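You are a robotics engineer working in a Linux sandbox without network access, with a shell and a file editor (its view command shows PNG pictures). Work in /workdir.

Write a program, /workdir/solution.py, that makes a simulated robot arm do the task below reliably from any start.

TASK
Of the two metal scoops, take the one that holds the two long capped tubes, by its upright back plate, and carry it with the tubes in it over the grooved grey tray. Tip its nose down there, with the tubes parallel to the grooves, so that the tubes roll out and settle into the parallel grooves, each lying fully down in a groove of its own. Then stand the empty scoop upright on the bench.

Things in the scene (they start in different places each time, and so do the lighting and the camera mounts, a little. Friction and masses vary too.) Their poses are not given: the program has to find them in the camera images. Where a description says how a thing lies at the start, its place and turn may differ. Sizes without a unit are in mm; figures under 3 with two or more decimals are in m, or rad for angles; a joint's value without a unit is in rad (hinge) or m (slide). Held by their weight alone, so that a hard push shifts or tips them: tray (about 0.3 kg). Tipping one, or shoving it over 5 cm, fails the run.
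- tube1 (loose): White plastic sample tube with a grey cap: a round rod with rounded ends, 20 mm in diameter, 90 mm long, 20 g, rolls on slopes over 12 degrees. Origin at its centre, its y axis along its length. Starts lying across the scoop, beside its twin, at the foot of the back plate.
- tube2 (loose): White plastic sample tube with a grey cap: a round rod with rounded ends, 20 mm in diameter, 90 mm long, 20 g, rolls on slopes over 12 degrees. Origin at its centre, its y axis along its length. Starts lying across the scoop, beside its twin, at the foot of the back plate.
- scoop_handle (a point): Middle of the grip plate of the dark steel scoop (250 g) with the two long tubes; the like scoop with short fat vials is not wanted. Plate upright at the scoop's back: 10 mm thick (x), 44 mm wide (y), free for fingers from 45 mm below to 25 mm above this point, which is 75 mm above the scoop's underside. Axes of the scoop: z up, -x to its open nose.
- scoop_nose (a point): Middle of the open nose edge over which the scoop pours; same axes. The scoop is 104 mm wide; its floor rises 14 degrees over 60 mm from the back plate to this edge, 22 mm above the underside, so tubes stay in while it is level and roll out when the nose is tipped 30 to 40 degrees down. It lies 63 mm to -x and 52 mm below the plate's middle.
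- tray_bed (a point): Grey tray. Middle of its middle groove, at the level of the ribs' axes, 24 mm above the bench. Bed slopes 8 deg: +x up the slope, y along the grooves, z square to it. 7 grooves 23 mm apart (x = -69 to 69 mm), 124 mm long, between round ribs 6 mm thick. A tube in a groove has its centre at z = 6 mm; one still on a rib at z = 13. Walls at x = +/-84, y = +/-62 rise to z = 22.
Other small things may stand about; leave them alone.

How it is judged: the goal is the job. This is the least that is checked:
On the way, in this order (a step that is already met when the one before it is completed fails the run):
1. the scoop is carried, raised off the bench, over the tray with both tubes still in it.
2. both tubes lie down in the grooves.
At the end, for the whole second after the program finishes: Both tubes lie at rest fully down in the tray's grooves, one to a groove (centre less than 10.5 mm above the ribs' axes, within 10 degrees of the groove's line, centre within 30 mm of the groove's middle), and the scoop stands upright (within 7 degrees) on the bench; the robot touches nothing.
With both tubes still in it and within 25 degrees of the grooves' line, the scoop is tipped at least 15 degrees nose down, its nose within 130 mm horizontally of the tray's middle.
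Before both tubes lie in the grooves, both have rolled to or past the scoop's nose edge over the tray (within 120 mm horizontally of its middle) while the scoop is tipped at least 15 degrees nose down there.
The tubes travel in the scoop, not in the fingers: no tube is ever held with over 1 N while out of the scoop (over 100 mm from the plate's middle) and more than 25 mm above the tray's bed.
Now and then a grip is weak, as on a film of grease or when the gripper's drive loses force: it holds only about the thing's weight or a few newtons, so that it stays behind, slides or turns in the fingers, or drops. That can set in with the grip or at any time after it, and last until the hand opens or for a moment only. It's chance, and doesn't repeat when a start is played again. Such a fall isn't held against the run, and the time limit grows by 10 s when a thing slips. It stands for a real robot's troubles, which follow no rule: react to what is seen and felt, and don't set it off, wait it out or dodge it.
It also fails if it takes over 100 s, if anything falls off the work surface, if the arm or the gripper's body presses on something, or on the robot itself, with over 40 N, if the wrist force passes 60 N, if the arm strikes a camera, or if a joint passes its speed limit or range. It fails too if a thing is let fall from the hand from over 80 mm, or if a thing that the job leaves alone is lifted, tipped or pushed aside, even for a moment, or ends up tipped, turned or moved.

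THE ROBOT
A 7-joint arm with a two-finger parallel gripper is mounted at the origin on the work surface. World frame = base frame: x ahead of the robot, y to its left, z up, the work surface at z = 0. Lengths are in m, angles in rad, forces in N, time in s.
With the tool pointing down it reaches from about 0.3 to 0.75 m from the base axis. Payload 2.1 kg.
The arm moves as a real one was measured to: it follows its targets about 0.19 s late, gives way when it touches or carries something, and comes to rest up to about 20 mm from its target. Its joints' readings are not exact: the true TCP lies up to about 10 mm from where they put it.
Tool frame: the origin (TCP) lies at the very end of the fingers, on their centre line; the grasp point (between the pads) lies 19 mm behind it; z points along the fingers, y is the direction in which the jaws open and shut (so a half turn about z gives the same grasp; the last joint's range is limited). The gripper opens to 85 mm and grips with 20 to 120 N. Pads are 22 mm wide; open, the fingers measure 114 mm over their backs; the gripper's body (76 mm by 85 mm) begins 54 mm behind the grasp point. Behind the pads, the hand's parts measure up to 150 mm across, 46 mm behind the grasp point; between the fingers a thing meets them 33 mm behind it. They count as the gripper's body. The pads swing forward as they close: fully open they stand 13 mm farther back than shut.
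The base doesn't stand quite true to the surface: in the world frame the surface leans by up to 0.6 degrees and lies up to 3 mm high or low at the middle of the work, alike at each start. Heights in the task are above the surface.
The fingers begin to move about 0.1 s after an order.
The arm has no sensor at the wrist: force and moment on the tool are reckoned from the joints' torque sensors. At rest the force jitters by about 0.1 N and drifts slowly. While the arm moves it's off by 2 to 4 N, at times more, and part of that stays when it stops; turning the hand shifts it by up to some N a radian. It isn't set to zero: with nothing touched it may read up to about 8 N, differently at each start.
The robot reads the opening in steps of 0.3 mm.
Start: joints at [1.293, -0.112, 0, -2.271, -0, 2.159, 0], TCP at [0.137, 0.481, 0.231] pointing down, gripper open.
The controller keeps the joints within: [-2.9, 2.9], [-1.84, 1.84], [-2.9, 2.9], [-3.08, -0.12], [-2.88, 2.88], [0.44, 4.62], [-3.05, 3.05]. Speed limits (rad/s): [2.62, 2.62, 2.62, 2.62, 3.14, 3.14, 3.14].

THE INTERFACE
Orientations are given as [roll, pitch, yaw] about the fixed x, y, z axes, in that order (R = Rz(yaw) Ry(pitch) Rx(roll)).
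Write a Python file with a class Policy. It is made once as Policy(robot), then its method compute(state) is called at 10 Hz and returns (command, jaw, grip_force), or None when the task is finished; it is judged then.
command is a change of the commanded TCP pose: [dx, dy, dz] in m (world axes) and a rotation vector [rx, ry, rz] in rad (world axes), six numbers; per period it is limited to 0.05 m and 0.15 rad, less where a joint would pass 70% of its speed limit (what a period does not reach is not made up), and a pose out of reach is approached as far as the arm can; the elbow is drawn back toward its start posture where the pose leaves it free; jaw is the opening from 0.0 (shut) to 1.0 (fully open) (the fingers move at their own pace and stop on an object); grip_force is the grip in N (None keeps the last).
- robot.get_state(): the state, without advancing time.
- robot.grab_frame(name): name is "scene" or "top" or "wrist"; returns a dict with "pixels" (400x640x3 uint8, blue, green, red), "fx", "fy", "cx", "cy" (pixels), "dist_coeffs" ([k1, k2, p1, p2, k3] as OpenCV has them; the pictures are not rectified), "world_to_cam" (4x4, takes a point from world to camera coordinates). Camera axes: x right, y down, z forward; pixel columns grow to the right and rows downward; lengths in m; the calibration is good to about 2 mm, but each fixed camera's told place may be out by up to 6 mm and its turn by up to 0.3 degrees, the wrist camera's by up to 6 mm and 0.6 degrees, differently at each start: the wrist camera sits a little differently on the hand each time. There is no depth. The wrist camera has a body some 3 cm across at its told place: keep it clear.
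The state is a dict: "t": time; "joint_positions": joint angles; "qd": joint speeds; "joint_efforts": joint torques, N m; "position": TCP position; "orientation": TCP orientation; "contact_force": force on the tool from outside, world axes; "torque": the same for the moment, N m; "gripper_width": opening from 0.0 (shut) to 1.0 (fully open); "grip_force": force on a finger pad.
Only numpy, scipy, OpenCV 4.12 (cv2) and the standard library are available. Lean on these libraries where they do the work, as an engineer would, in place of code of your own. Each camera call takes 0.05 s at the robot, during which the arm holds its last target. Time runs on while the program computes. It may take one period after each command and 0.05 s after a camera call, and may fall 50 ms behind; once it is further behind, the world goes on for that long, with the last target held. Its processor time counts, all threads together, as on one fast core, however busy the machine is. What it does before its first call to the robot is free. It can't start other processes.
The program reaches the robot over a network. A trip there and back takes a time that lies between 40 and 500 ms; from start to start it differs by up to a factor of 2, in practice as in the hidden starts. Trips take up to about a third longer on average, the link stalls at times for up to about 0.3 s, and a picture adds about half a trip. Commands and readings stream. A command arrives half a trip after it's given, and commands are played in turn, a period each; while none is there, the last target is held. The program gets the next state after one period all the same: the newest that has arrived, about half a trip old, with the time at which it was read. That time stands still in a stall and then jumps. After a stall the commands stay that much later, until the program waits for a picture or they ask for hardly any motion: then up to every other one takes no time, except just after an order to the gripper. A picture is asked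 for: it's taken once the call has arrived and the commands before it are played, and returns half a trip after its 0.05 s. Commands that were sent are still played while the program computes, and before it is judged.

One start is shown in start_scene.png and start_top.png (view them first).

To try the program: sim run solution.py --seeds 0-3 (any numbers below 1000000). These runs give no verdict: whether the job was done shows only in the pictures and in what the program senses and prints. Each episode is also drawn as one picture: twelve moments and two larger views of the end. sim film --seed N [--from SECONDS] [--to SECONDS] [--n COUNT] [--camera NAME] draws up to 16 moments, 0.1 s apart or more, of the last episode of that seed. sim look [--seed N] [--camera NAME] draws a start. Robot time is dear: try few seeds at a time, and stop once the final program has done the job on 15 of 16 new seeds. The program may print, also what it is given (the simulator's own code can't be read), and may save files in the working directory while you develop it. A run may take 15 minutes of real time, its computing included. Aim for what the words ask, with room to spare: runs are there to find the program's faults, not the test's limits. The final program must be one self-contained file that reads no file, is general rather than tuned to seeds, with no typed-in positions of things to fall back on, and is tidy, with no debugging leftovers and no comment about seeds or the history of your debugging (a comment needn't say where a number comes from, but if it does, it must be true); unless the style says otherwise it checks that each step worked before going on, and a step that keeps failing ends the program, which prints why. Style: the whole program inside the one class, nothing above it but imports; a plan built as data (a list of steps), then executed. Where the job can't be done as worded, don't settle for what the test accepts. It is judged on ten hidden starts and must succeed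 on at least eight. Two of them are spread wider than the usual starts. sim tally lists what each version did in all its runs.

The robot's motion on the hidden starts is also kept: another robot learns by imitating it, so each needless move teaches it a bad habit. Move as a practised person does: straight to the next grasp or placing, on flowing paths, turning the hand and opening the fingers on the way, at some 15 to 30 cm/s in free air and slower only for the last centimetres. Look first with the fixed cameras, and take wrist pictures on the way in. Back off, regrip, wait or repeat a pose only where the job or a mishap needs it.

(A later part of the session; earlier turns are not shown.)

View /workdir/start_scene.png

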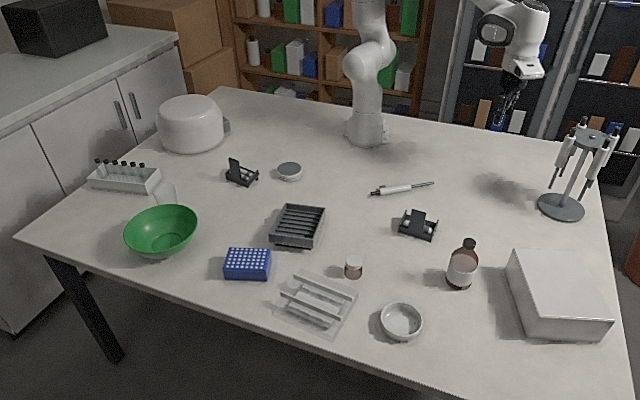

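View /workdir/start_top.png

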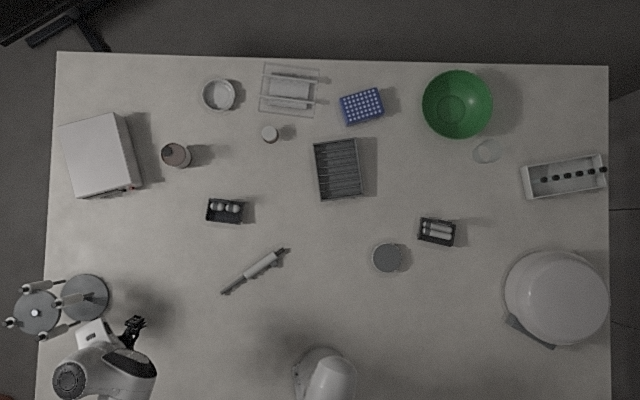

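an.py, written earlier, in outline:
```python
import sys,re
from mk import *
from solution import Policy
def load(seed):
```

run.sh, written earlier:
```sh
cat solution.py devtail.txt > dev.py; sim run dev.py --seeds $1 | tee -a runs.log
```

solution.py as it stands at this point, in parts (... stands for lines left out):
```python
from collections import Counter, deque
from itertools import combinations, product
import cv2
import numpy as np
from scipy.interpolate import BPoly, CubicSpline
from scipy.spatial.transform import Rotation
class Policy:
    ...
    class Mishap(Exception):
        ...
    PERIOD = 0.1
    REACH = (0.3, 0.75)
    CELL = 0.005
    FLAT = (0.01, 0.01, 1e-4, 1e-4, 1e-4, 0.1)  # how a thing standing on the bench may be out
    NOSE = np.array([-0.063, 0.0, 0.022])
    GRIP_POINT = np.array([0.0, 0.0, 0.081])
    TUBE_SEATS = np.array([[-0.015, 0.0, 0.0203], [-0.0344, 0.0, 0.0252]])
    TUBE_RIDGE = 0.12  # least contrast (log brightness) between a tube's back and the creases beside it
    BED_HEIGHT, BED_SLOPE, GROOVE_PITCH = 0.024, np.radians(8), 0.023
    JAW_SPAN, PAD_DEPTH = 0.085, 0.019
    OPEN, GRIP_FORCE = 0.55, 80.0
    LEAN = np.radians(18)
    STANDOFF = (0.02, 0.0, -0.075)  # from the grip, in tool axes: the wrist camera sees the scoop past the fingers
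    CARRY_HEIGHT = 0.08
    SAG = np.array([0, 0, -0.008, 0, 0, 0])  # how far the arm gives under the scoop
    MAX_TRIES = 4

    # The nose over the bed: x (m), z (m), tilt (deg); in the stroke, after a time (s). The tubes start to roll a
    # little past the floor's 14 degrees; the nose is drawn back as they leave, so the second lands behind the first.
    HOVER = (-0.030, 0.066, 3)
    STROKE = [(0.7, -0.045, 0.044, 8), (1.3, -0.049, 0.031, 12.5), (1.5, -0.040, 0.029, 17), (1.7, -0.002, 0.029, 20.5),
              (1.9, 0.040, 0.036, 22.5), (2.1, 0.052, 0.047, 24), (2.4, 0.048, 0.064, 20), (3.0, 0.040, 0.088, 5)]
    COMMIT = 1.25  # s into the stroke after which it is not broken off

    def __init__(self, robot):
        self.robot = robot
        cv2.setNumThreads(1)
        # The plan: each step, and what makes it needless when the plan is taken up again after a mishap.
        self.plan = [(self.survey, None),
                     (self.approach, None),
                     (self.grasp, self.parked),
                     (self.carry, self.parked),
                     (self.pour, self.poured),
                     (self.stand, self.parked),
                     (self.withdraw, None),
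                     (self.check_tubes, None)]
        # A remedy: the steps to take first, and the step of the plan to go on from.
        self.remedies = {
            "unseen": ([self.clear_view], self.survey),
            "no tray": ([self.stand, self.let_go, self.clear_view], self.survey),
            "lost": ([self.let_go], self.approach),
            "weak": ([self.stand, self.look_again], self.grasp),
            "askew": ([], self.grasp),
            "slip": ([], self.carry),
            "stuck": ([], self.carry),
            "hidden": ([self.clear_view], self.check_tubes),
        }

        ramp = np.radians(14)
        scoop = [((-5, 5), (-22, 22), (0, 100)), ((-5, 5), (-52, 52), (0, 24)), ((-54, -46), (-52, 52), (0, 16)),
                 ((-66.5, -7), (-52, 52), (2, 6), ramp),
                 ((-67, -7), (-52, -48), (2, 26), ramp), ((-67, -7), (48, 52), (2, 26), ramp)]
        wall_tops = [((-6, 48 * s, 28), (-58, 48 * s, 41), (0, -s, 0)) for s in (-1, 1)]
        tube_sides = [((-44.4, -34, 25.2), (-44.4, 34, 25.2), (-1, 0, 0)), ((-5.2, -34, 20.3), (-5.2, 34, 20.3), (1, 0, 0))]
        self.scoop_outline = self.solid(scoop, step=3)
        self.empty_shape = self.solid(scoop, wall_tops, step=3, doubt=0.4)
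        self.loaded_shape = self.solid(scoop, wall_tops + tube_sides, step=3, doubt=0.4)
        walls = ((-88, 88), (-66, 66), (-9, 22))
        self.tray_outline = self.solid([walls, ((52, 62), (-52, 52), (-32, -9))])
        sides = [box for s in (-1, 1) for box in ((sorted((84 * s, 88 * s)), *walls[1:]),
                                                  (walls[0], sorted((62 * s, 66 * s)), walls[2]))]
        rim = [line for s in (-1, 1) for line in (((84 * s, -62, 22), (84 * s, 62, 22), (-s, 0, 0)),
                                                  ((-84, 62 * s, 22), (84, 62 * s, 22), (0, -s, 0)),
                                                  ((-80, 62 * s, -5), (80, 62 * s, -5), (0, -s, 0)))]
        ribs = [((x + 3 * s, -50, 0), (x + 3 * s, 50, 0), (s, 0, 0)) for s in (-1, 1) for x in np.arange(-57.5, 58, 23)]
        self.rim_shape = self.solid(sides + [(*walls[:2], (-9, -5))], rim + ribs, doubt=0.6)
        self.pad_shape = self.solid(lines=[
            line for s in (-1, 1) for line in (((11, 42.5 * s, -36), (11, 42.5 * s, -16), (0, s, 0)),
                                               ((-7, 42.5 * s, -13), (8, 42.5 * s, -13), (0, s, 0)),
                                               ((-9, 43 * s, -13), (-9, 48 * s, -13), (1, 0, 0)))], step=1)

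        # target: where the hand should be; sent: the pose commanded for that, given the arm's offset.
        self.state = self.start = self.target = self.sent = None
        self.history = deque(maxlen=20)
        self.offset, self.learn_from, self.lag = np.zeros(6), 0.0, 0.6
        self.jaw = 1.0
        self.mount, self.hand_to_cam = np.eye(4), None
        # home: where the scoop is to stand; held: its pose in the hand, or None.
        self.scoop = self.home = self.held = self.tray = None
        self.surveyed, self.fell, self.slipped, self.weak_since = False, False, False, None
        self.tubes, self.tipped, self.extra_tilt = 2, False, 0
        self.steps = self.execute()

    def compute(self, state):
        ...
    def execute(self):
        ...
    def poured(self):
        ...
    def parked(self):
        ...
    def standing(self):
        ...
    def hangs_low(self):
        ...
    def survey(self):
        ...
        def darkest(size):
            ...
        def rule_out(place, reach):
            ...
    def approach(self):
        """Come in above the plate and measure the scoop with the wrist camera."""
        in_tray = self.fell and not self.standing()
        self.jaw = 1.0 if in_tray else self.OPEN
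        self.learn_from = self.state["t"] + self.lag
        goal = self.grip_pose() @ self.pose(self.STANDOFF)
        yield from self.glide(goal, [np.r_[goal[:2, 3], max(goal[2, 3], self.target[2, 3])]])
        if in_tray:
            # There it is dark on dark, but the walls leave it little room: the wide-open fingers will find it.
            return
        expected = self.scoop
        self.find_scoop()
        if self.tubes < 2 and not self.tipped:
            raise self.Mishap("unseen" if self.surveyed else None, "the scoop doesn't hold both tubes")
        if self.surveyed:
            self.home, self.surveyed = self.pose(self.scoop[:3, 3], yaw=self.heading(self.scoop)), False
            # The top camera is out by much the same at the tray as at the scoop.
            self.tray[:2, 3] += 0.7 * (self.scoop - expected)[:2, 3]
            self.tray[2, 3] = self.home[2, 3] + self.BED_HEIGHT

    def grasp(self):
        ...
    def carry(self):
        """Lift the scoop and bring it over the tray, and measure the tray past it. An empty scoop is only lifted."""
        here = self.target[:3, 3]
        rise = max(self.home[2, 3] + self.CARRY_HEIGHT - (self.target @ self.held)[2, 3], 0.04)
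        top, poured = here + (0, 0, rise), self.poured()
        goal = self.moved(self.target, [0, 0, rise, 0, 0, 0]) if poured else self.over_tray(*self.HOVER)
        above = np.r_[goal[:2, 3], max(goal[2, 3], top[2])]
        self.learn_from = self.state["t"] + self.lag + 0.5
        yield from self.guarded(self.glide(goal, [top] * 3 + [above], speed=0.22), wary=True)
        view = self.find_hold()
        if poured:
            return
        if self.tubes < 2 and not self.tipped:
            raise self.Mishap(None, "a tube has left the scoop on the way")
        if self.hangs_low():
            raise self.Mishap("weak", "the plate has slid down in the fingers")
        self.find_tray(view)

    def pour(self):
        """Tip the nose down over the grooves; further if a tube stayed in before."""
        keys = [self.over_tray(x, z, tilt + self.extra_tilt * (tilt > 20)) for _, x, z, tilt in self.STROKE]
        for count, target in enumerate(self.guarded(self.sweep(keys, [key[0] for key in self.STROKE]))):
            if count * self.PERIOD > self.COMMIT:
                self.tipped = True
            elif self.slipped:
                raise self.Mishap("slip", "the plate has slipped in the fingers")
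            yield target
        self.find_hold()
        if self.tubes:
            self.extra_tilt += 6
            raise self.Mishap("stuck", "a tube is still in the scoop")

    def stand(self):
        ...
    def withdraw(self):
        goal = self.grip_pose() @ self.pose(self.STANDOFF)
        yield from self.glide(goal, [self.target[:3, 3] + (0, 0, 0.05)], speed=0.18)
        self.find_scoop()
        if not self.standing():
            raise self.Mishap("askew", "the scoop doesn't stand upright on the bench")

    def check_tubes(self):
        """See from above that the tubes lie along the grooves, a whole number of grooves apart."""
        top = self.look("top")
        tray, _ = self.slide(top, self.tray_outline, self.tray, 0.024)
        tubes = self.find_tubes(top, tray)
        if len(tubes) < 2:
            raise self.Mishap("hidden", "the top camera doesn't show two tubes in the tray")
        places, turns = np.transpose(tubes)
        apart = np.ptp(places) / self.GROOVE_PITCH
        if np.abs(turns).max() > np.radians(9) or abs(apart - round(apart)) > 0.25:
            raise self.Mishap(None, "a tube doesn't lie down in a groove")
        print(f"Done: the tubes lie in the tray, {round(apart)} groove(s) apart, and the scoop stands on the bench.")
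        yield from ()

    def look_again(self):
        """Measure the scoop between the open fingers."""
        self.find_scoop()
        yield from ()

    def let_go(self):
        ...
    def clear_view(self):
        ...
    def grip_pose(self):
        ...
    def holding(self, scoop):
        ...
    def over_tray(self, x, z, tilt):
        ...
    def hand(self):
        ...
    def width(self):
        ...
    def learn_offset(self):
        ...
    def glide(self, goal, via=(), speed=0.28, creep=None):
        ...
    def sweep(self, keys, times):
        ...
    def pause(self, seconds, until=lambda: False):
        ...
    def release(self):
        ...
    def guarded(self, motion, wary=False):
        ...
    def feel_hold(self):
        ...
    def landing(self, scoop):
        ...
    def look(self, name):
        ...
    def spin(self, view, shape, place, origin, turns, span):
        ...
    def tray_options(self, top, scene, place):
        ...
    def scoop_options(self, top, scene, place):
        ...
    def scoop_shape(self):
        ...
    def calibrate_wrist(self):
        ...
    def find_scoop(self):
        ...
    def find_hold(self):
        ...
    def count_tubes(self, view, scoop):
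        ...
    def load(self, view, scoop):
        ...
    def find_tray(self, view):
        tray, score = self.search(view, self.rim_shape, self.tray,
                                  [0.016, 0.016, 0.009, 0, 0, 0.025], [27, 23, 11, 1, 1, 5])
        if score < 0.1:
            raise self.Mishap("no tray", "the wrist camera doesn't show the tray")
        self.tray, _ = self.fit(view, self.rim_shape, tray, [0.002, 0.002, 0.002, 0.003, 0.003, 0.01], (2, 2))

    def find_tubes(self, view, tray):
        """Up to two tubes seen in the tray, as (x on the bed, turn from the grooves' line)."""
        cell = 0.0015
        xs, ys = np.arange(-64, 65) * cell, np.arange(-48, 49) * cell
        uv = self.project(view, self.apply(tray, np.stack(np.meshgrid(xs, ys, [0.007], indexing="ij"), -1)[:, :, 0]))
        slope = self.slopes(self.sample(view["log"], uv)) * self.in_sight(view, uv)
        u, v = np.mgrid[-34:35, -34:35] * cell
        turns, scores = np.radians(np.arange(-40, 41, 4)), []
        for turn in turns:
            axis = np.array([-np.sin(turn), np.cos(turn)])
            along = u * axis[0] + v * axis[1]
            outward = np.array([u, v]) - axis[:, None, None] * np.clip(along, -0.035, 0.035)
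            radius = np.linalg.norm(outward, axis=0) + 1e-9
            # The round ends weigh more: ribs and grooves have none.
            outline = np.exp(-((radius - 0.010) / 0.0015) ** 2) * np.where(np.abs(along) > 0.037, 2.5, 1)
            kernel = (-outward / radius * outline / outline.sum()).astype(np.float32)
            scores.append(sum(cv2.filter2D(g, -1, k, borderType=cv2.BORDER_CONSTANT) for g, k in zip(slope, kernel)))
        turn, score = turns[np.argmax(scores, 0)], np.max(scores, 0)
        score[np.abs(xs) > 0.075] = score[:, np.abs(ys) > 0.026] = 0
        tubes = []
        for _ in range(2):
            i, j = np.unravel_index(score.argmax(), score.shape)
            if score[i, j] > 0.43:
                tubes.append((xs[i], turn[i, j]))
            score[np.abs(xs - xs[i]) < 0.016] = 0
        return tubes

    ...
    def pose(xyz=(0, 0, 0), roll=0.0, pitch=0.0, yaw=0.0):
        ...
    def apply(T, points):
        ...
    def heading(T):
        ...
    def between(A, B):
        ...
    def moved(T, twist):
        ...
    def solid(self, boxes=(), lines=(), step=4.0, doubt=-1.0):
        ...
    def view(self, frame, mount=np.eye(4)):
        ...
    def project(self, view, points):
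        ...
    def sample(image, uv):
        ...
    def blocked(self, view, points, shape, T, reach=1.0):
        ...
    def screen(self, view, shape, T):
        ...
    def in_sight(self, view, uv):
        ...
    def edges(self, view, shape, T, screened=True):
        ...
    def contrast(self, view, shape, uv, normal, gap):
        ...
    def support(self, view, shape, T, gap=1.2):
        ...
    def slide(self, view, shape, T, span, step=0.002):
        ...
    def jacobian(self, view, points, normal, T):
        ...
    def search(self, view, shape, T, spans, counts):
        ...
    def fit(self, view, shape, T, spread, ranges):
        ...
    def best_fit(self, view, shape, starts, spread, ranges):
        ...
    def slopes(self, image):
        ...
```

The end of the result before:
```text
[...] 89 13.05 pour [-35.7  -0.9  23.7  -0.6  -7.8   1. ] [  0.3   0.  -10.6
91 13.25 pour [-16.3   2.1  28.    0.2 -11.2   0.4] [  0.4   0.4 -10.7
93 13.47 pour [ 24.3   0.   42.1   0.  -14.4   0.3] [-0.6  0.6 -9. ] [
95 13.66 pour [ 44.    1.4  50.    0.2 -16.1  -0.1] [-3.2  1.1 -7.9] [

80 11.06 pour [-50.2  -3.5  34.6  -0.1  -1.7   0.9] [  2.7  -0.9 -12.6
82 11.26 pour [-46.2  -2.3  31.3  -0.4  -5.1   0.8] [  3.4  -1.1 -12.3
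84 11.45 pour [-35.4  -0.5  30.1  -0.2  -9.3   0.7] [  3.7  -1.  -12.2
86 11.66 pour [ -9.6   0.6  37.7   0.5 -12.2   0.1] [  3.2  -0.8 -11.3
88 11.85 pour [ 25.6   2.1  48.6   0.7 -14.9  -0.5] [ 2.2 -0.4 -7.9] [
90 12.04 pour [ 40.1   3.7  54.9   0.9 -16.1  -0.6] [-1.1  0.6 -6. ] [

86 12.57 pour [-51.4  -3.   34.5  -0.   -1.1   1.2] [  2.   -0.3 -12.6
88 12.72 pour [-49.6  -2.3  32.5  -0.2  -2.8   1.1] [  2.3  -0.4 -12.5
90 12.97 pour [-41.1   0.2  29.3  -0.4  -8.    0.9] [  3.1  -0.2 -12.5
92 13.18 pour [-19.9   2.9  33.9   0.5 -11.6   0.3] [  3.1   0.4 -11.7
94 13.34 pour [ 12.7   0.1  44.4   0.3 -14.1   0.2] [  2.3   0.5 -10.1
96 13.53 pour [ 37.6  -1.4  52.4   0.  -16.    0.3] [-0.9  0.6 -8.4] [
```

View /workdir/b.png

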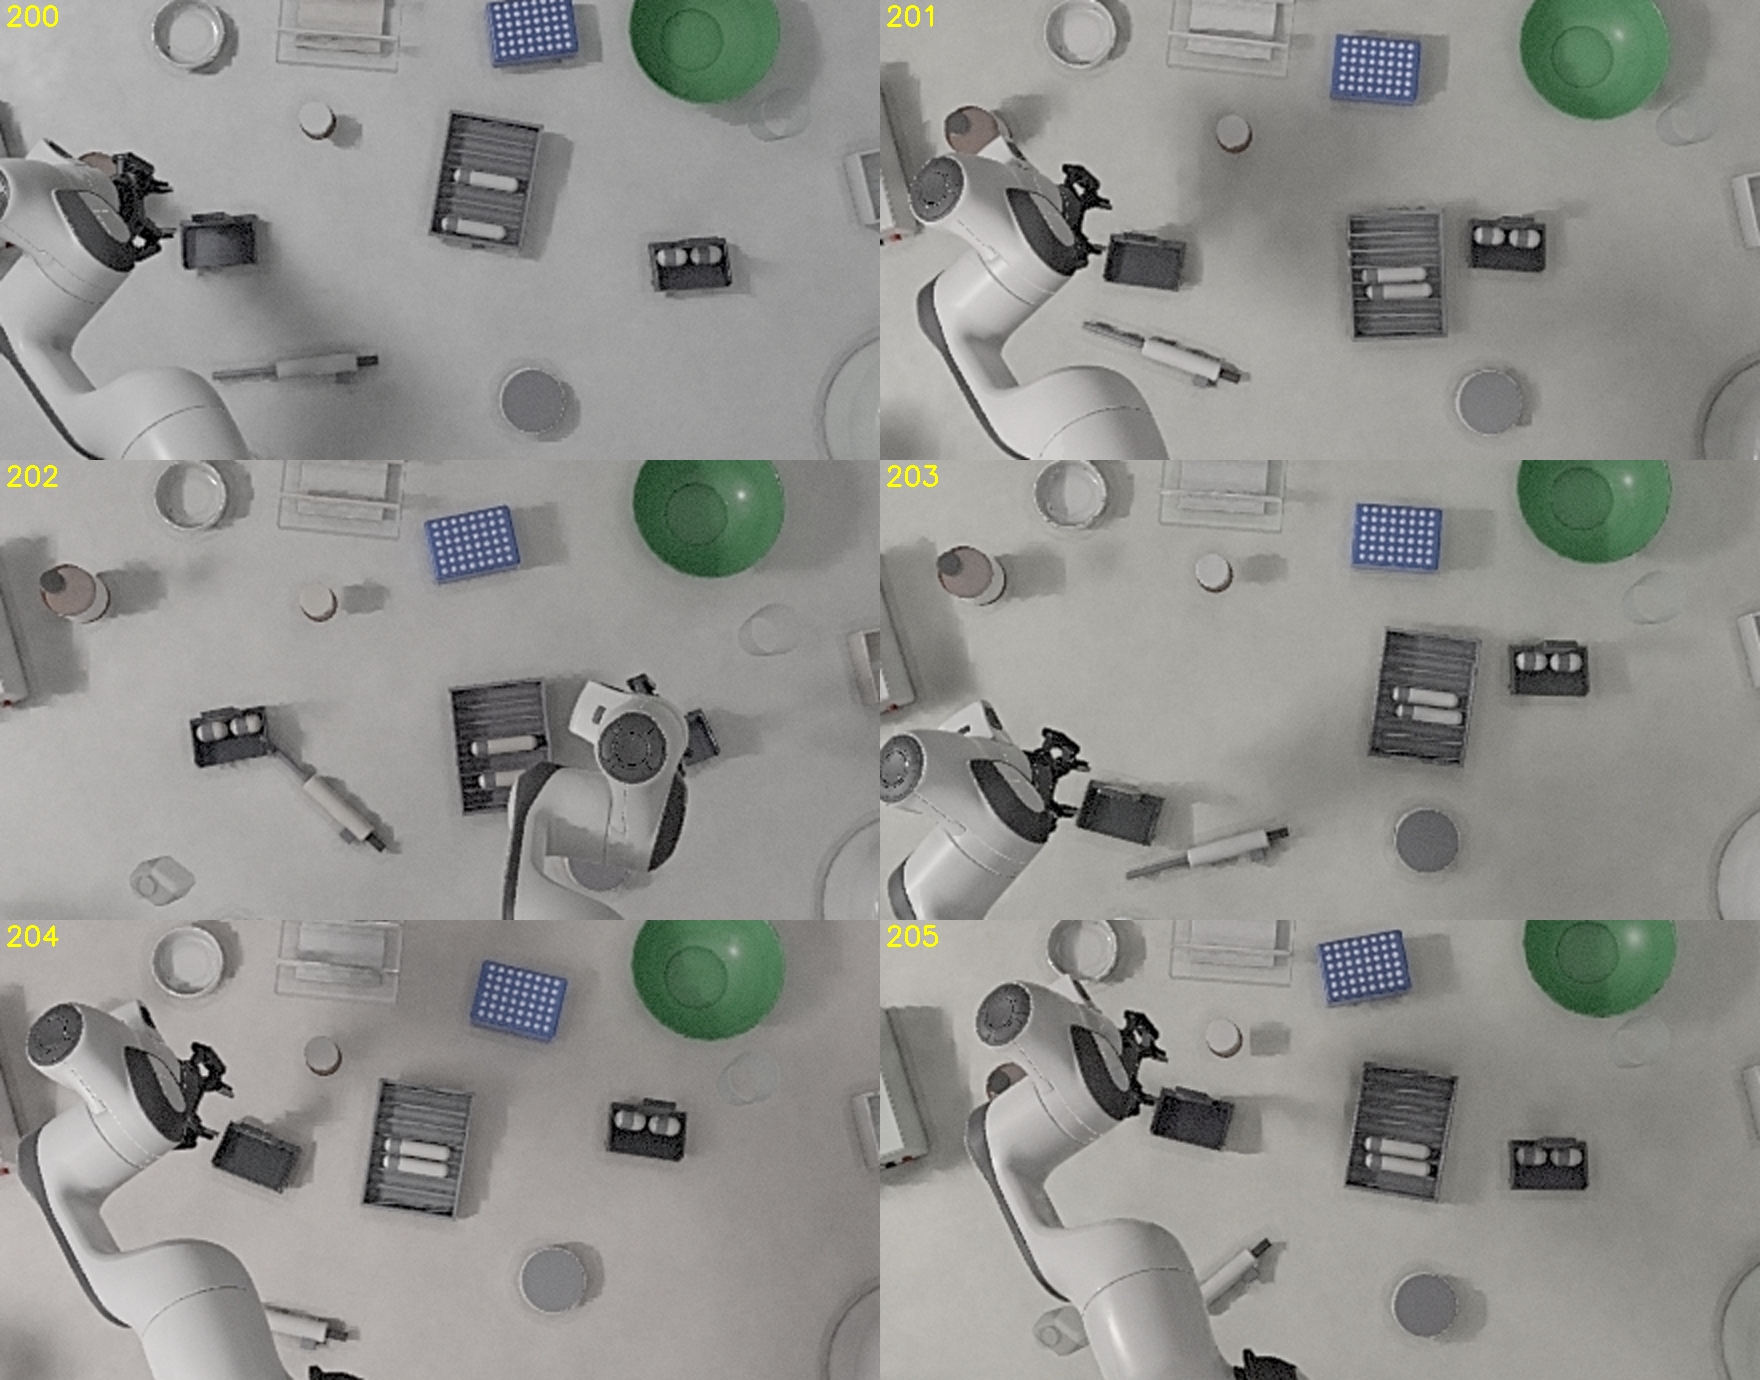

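```bash
cd /workdir && cat > t14.py <<'E'
from an import *
ims=[]
for seed in [5,6,7,8,9,10,11,12,13,14,15,16,18,19,200,201,202,203,204,205]:
    L,F,fits=load(seed);W=[i for i,f in enumerate(F) if f[0]=='wrist' and f[1]>0]
    fi=[i for i in W if L[F[i][1]-1]['step'].startswith('withdraw')][0];v=getview(L,F,fits,fi)
    h=max((x for x in fits if x[0]==W[0]),key=lambda x:x[4])[3];home=s.pose(h[:3,3],yaw=s.heading(h));r=[]
    for sh in(s.empty_shape,s.scoop_outline):
      st=[s.slide(v,sh,home@s.pose((0,0,z)),.033,.003)[0] for z in(-.003,.004,.011)]
      T,q=s.best_fit(v,sh,st,[0.01, 0.01, 0.008, 0.01, 0.01, 0.05], (10, 7, 5, 3, 2, 2));r.append((((T-home)[:3,3]*1e3).round().tolist(),round(float(q),2)))
      if sh is s.empty_shape and seed in(201,203): ims.append(draw(s,v,[(sh,T)],size=(600,600)))
    fi=[i for i in W if L[F[i][1]-1]['step'].startswith('pour')][-1];v=getview(L,F,fits,fi,True)
    tray=L[F[fi][1]-1]['tray']
    import inspect,textwrap
    src=textwrap.dedent(inspect.getsource(Policy.find_tubes)).replace('0.43','0').replace('(xs[i], turn[i, j])','(xs[i]*1e3,turn[i,j]*57.3,score[i,j])');exec(src)
    print(seed,*r,np.round(np.array(find_tubes(s,v,tray),float),2).tolist())
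sheet(ims,2)
E
python3 t14.py
```

View /workdir/a.png

```text
5 ([1.0, -7.0, -0.0], 0.84) ([1.0, -7.0, -0.0], 0.83) [[-63.0, 0.0, 0.49], [-39.0, 0.0, 0.41]]
6 ([-6.0, -0.0, -1.0], 0.71) ([-2.0, 4.0, 14.0], 0.53) [[-70.5, 0.0, 0.52], [-39.0, 0.0, 0.42]]
7 ([-6.0, 7.0, -1.0], 0.73) ([-0.0, 10.0, 14.0], 0.65) [[-48.0, 0.0, 0.53], [-24.0, 0.0, 0.32]]
8 ([-0.0, -4.0, -1.0], 0.75) ([-6.0, -8.0, -17.0], 0.71) [[-48.0, 0.0, 0.57], [-16.5, 0.0, 0.26]]
9 ([1.0, -7.0, 0.0], 0.76) ([1.0, -7.0, 0.0], 0.75) [[-24.0, 0.0, 0.6], [-48.0, 0.0, 0.39]]
10 ([-3.0, 5.0, 0.0], 0.82) ([-3.0, 5.0, -0.0], 0.78) [[-60.0, 0.0, 0.56], [0.0, 0.0, 0.5]]
11 ([-0.0, -7.0, 1.0], 0.89) ([-1.0, -8.0, 0.0], 0.91) [[-24.0, 0.0, 0.53], [-70.5, 0.0, 0.45]]
12 ([-2.0, 1.0, -0.0], 0.84) ([-2.0, 1.0, -0.0], 0.83) [[-67.5, 0.0, 0.54], [-1.5, 0.0, 0.4]]
13 ([-5.0, -1.0, -1.0], 0.9) ([-5.0, -1.0, -1.0], 0.9) [[-24.0, 0.0, 0.52], [-1.5, 0.0, 0.38]]
14 ([1.0, -6.0, 8.0], 0.77) ([1.0, -7.0, 9.0], 0.76) [[-24.0, 0.0, 0.52], [1.5, -4.0, 0.31]]
15 ([2.0, -5.0, 1.0], 0.88) ([2.0, -5.0, 1.0], 0.87) [[-43.5, 0.0, 0.6], [1.5, 0.0, 0.43]]
16 ([-10.0, 4.0, 1.0], 0.76) ([-10.0, 4.0, 1.0], 0.77) [[0.0, 0.0, 0.55], [-46.5, 0.0, 0.48]]
18 ([0.0, -5.0, 9.0], 0.82) ([0.0, -5.0, 9.0], 0.81) [[-24.0, 0.0, 0.53], [-60.0, 0.0, 0.35]]
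19 ([0.0, 0.0, -3.0], 0.0) ([0.0, 0.0, -3.0], 0.0) [[-24.0, 0.0, 0.55], [-61.5, 0.0, 0.41]]
200 ([-3.0, -6.0, -0.0], 0.82) ([-2.0, -6.0, 0.0], 0.81) [[-70.5, 0.0, 0.52], [-39.0, 0.0, 0.38]]
201 ([-4.0, -10.0, -14.0], 0.72) ([5.0, -3.0, 16.0], 0.64) [[-25.5, 0.0, 0.51], [-61.5, 0.0, 0.51]]
202 ([0.0, 2.0, 0.0], 0.85) ([0.0, 2.0, 0.0], 0.84) [[-46.5, 0.0, 0.62], [-3.0, 0.0, 0.42]]
203 ([-5.0, -8.0, 10.0], 0.39) ([-1.0, 2.0, 14.0], 0.55) [[-24.0, 0.0, 0.53], [-60.0, 0.0, 0.45]]
204 ([-0.0, -3.0, -3.0], 0.72) ([-2.0, -6.0, -10.0], 0.71) [[-60.0, 0.0, 0.5], [-24.0, 0.0, 0.48]]
205 ([-2.0, -5.0, -1.0], 0.75) ([-6.0, -8.0, -13.0], 0.7) [[-48.0, 0.0, 0.5], [-22.5, 0.0, 0.49]]
```

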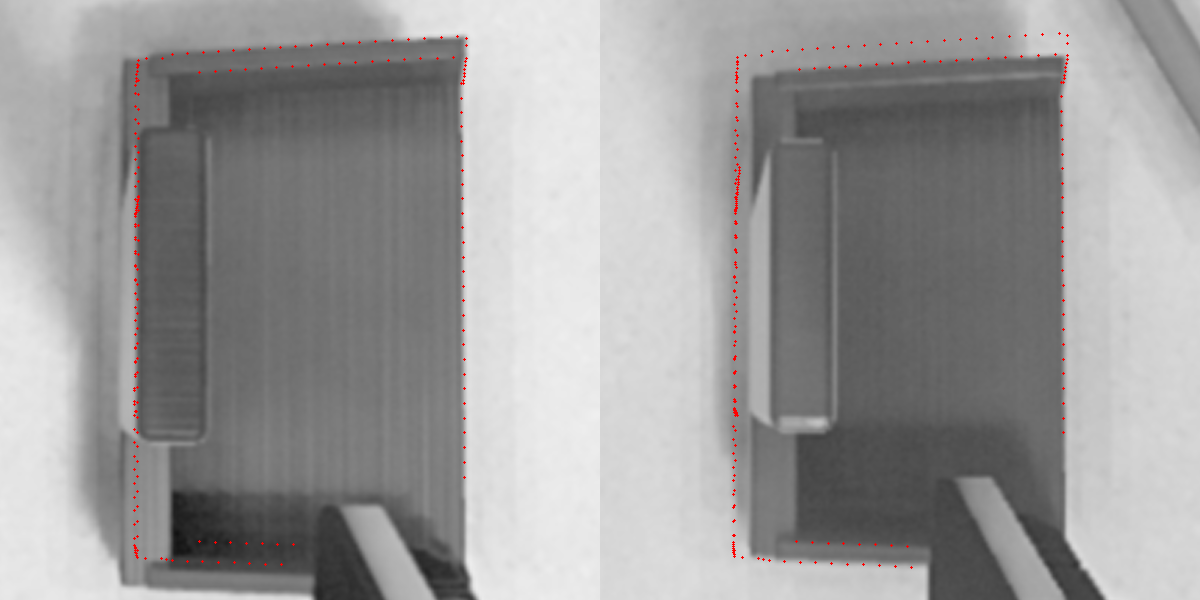

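```bash
cd /workdir && for s in 200 201 202 203 204 205 9 16 19; do sim film --seed $s --from 99 --to 100 --n 1 --camera scene | sed 's/picture: //' | xargs -I{} cp {} d/end_scene_$s.png; done; python3 -c "
import cv2;print(cv2.imread('d/end_scene_202.png').shape)"; sim film --seed 202 --from 20.5 --to 20.9 --n 1 --camera scene
```

```text
(450, 1200, 3)
picture: /workdir/pics/part_16_202.png
```

View /workdir/d/end_scene_202.png

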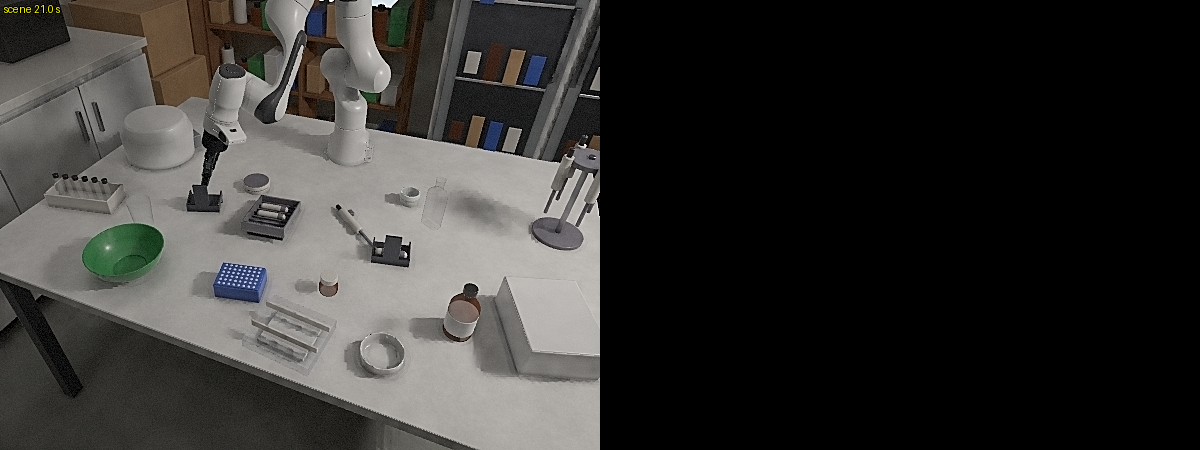

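```bash
cd /workdir && cat > t15.py <<'E'
from an import *
ims=[]
def ridges(view,T,seats):
    out=[]
    for seat in seats:
        grid = np.stack(np.meshgrid(np.linspace(-0.012, 0.012, 13), np.linspace(-0.034, 0.034, 15), [0.0]), -1)[:, :, 0]
        uv = s.project(view, s.apply(T, seat + grid))
        shade, seen = s.sample(view["log"], uv), s.in_sight(view, uv)[:,3:].all(1) if 0 else s.in_sight(view, uv).all(1)
        ridge = shade[:, 4:9].mean(1) - np.maximum(shade[:, :3].min(1), shade[:, -3:].min(1))
        out.append(np.median(ridge[seen]) if seen.any() else np.nan)
    return np.array(out)
for seed in [5,6,7,8,9,10,11,12,13,14,15,16,18,19,200,201,202,203,204,205]:
    L,F,fits=load(seed);W=[i for i,f in enumerate(F) if f[0]=='wrist' and f[1]>0]
    fi=[i for i in W if L[F[i][1]-1]['step'].startswith('pour')][-1];v=getview(L,F,fits,fi,True)
    tray=L[F[fi][1]-1]['tray'];seats=np.array([(.023*k,0,.006) for k in range(-3,4)])
    print(seed,ridges(v,tray,seats))
    im=cv2.resize(F[fi][2]['pixels'][120:400,260:640],None,fx=1,fy=1);cv2.putText(im,str(seed),(5,25),0,.9,(0,0,255),2);ims.append(im)
sheet(ims,5)
E
python3 t15.py
```

View /workdir/a.png

```text
5 [-0.04 -0.09   nan   nan   nan   nan   nan]
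6 [ 0.25 -0.34   nan   nan   nan   nan   nan]
7 [-0.24  0.12   nan   nan   nan   nan   nan]
8 [-0.07  0.06  0.02   nan   nan   nan   nan]
9 [0.17 0.03 0.41  nan  nan  nan  nan]
10 [-0.27 -0.22  0.42   nan   nan   nan   nan]
11 [ 0.2  -0.08  0.41   nan   nan   nan   nan]
12 [0.58 0.07 0.02  nan  nan  nan  nan]
13 [-0.06 -0.04  0.38   nan   nan   nan   nan]
14 [0.13 0.15 0.39  nan  nan  nan  nan]
15 [0.05 0.1  0.07  nan  nan  nan  nan]
16 [ 0.1   0.62 -0.    0.54   nan   nan   nan]
18 [-0.06 -0.02  0.53   nan   nan   nan   nan]
19 [-0.2  -0.18  0.41   nan   nan   nan   nan]
200 [ 0.39 -0.06 -0.03   nan   nan   nan   nan]
201 [-0.17 -0.14  0.28   nan   nan   nan   nan]
202 [-0.09  0.29 -0.02   nan   nan   nan   nan]
203 [-0.18 -0.16  0.48   nan   nan   nan   nan]
204 [-0.39 -0.33  0.37   nan   nan   nan   nan]
205 [-0.2   0.43  0.64   nan   nan   nan   nan]
```

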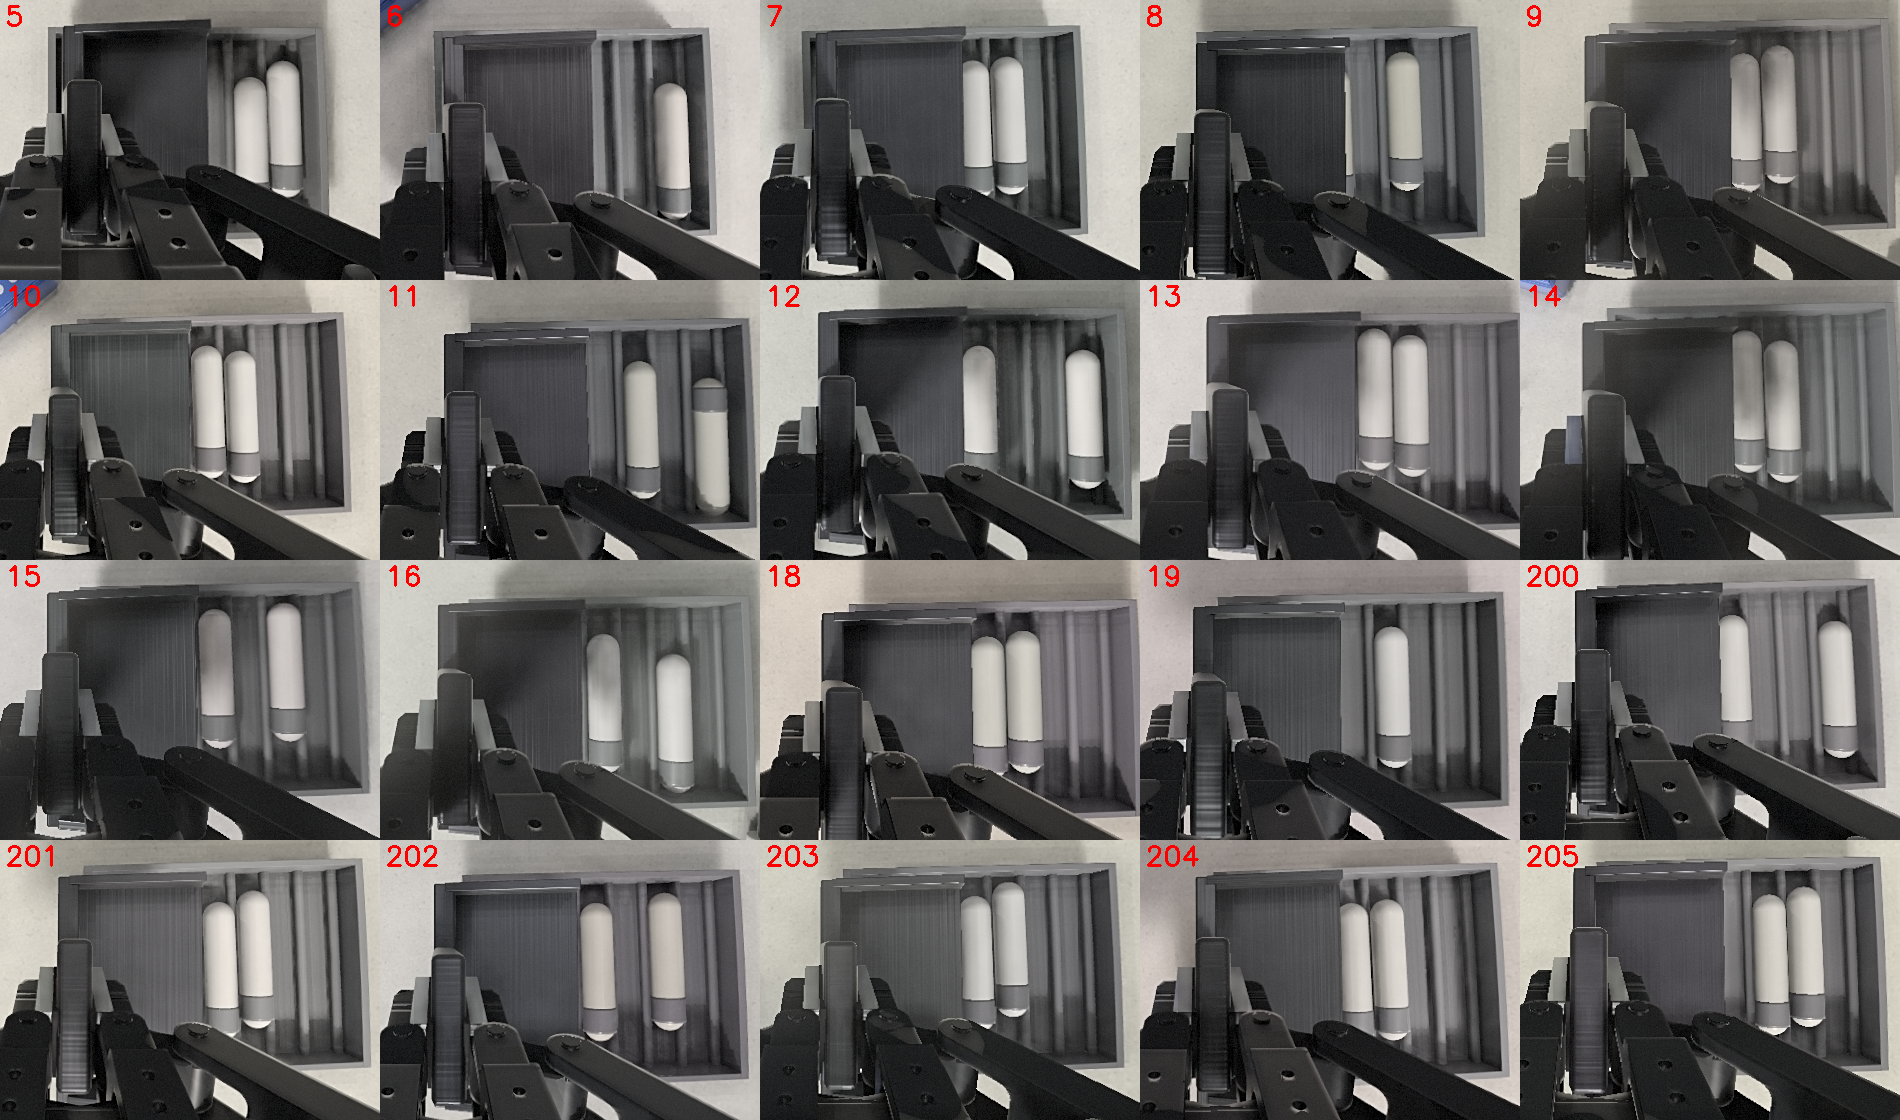

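```bash
cd /workdir && python3 - <<'E'
t=open('t15.py').read()
i=t.index('def ridges');j=t.index('for seed in')
t=t[:i]+'''def ridges(view,T,seats):
    grid = np.array(list(product(np.linspace(-0.004, 0.004, 5), np.linspace(-0.022, 0.022, 12), [0.0])))
    uv=s.project(view,s.apply(T,seats[:,None]+grid));shade,seen=s.sample(view['log'],uv),s.in_sight(view,uv)
    rim=s.project(view,s.apply(T,s.rim_shape['points']));base=np.median(s.sample(view['log'],rim)[s.in_sight(view,rim)])
    return np.where(seen.mean(1)>.3,np.quantile(shade,.15,axis=1)-base,np.nan)
'''+t[j:]
open('t15.py','w').write(t)
E
python3 t15.py
```

```text
5 [0.31 0.38 0.03  nan  nan  nan  nan]
6 [ 0.12 -0.71 -0.63   nan   nan   nan   nan]
7 [-0.49  0.53  0.55   nan   nan   nan   nan]
8 [-0.2   0.13  0.02   nan   nan   nan   nan]
9 [-0.13 -0.15  0.15  0.23   nan   nan   nan]
10 [-0.7  -0.68  0.28  0.28   nan   nan   nan]
11 [-0.   -0.48  0.39 -0.18   nan   nan   nan]
12 [ 0.62 -0.07 -0.34  0.5    nan   nan   nan]
13 [-0.3  -0.2   0.18  0.18   nan   nan   nan]
14 [-0.11 -0.11  0.25  0.1    nan   nan   nan]
15 [-0.22  0.16 -0.19  0.15   nan   nan   nan]
16 [-0.1   0.47 -0.11  0.14   nan   nan   nan]
18 [-0.22 -0.27  0.36  0.42   nan   nan   nan]
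19 [-0.65 -0.62  0.48 -0.2    nan   nan   nan]
200 [ 0.38 -0.3  -0.15  0.39   nan   nan   nan]
201 [-0.68 -0.55  0.27  0.34   nan   nan   nan]
202 [-0.43  0.1  -0.19  0.4    nan   nan   nan]
203 [-0.6  -0.64  0.05  0.37   nan   nan   nan]
204 [-0.69 -0.71  0.27  0.31   nan   nan   nan]
205 [-0.73  0.22  0.29 -0.39   nan   nan   nan]
```

```bash
cd /workdir && python3 - <<'E'
t=open('solution.py').read()
def rep(a,b):
    global t
    assert t.count(a)==1,a
    t=t.replace(a,b)
def block(a,b,new):
    global t
    i=t.index(a);j=t.index(b,i);t=t[:i]+new+t[j:]
rep("        self.find_hold()\n        if self.tubes:\n            self.extra_tilt += 6\n            raise self.Mishap(\"stuck\", \"a tube is still in the scoop\")\n",
"        view = self.find_hold()\n        if self.tubes:\n            self.extra_tilt += 6\n            raise self.Mishap(\"stuck\", \"a tube is still in the scoop\")\n        self.seated = self.filled_grooves(view) == 2\n")
rep("self.tubes, self.tipped, self.extra_tilt = 2, False, 0","self.tubes, self.tipped, self.extra_tilt, self.seated = 2, False, 0, False")
block("    def check_tubes","    def look_again",'''    def check_tubes(self):
        """If the scoop hid a tube from the wrist camera, see from above that both lie in line with the grooves."""
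        if not self.seated:
            top = self.look("top")
            tubes = self.find_tubes(top, self.slide(top, self.tray_outline, self.tray, 0.024)[0])
            if len(tubes) == 2:
                places, turns = np.transpose(tubes)
                apart = np.ptp(places) / self.GROOVE_PITCH
                self.seated = np.abs(turns).max() < np.radians(9) and abs(apart - round(apart)) < 0.25
        if not self.seated:
            raise self.Mishap("hidden", "the cameras don't show both tubes down in grooves")
        print("Done: both tubes lie in grooves and the scoop stands on the bench.")
        yield from ()

''')
rep("    def find_tubes(self",'''    def filled_grooves(self, view):
        """How many of the grooves in sight are white all along their middle."""
        strip = np.array(list(product(np.linspace(-0.004, 0.004, 5), np.linspace(-0.022, 0.022, 12), [0.006])))
        uv = self.project(view, self.apply(self.tray, strip + np.arange(-3, 4)[:, None, None] * [self.GROOVE_PITCH, 0, 0]))
        shade = np.quantile(self.sample(view["log"], uv), 0.15, axis=1)[self.in_sight(view, uv).mean(1) > 0.3]
        return np.count_nonzero(shade > max(shade.min() + 0.24, shade.max() - 0.4)) if len(shade) else 0

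    def find_tubes(self''')
rep('''        goal = self.grip_pose() @ self.pose(self.STANDOFF)
        yield from self.glide(goal, [self.target''','''        """Rise off the plate, ending on the nose's side: glare on the plate's back would blur the outline."""
        goal = self.grip_pose() @ self.pose(self.STANDOFF) @ self.pose((0, -0.022, 0))
        yield from self.glide(goal, [self.target''')
rep("(1.3, -0.049, 0.031, 12.5), (1.5, -0.040, 0.029, 17), (1.7, -0.002, 0.029, 20.5)","(1.3, -0.049, 0.033, 12.5), (1.5, -0.040, 0.031, 17), (1.7, -0.002, 0.030, 20.5)")
open('solution.py','w').write(t)
t=open('t15.py').read().replace("print(seed,ridges(v,tray,seats))","s.tray=tray;print(seed,s.filled_grooves(v),end='; ')");open('t15.py','w').write(t)
E
python3 t15.py; echo; sh run.sh 203 | grep -v drawn; python3 an.py n 203 | tail -1
```

```text
5 2; 6 1; 7 2; 8 1; 9 2; 10 2; 11 2; 12 2; 13 2; 14 1; 15 2; 16 2; 18 2; 19 1; 200 2; 201 2; 202 2; 203 2; 204 2; 205 2; 
seed 203: ran (21.74 s, 0.99 s of it while the program computed)
  peaks (forces smoothed over 0.04 s; joint_speed as a share of its limit): {'wrist_N': 4.27, 'joint_speed': 0.26}
  printed:
    Done: both tubes lie in grooves and the scoop stands on the bench.
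    LOG 87377
1 run
  withdraw/glide empty_shape 0.92 [415.92 271.26   7.18   0.02  -0.68 -15.57] inhand [   1.85    7.66  122.21 -162.6     0.03   90.72]
```

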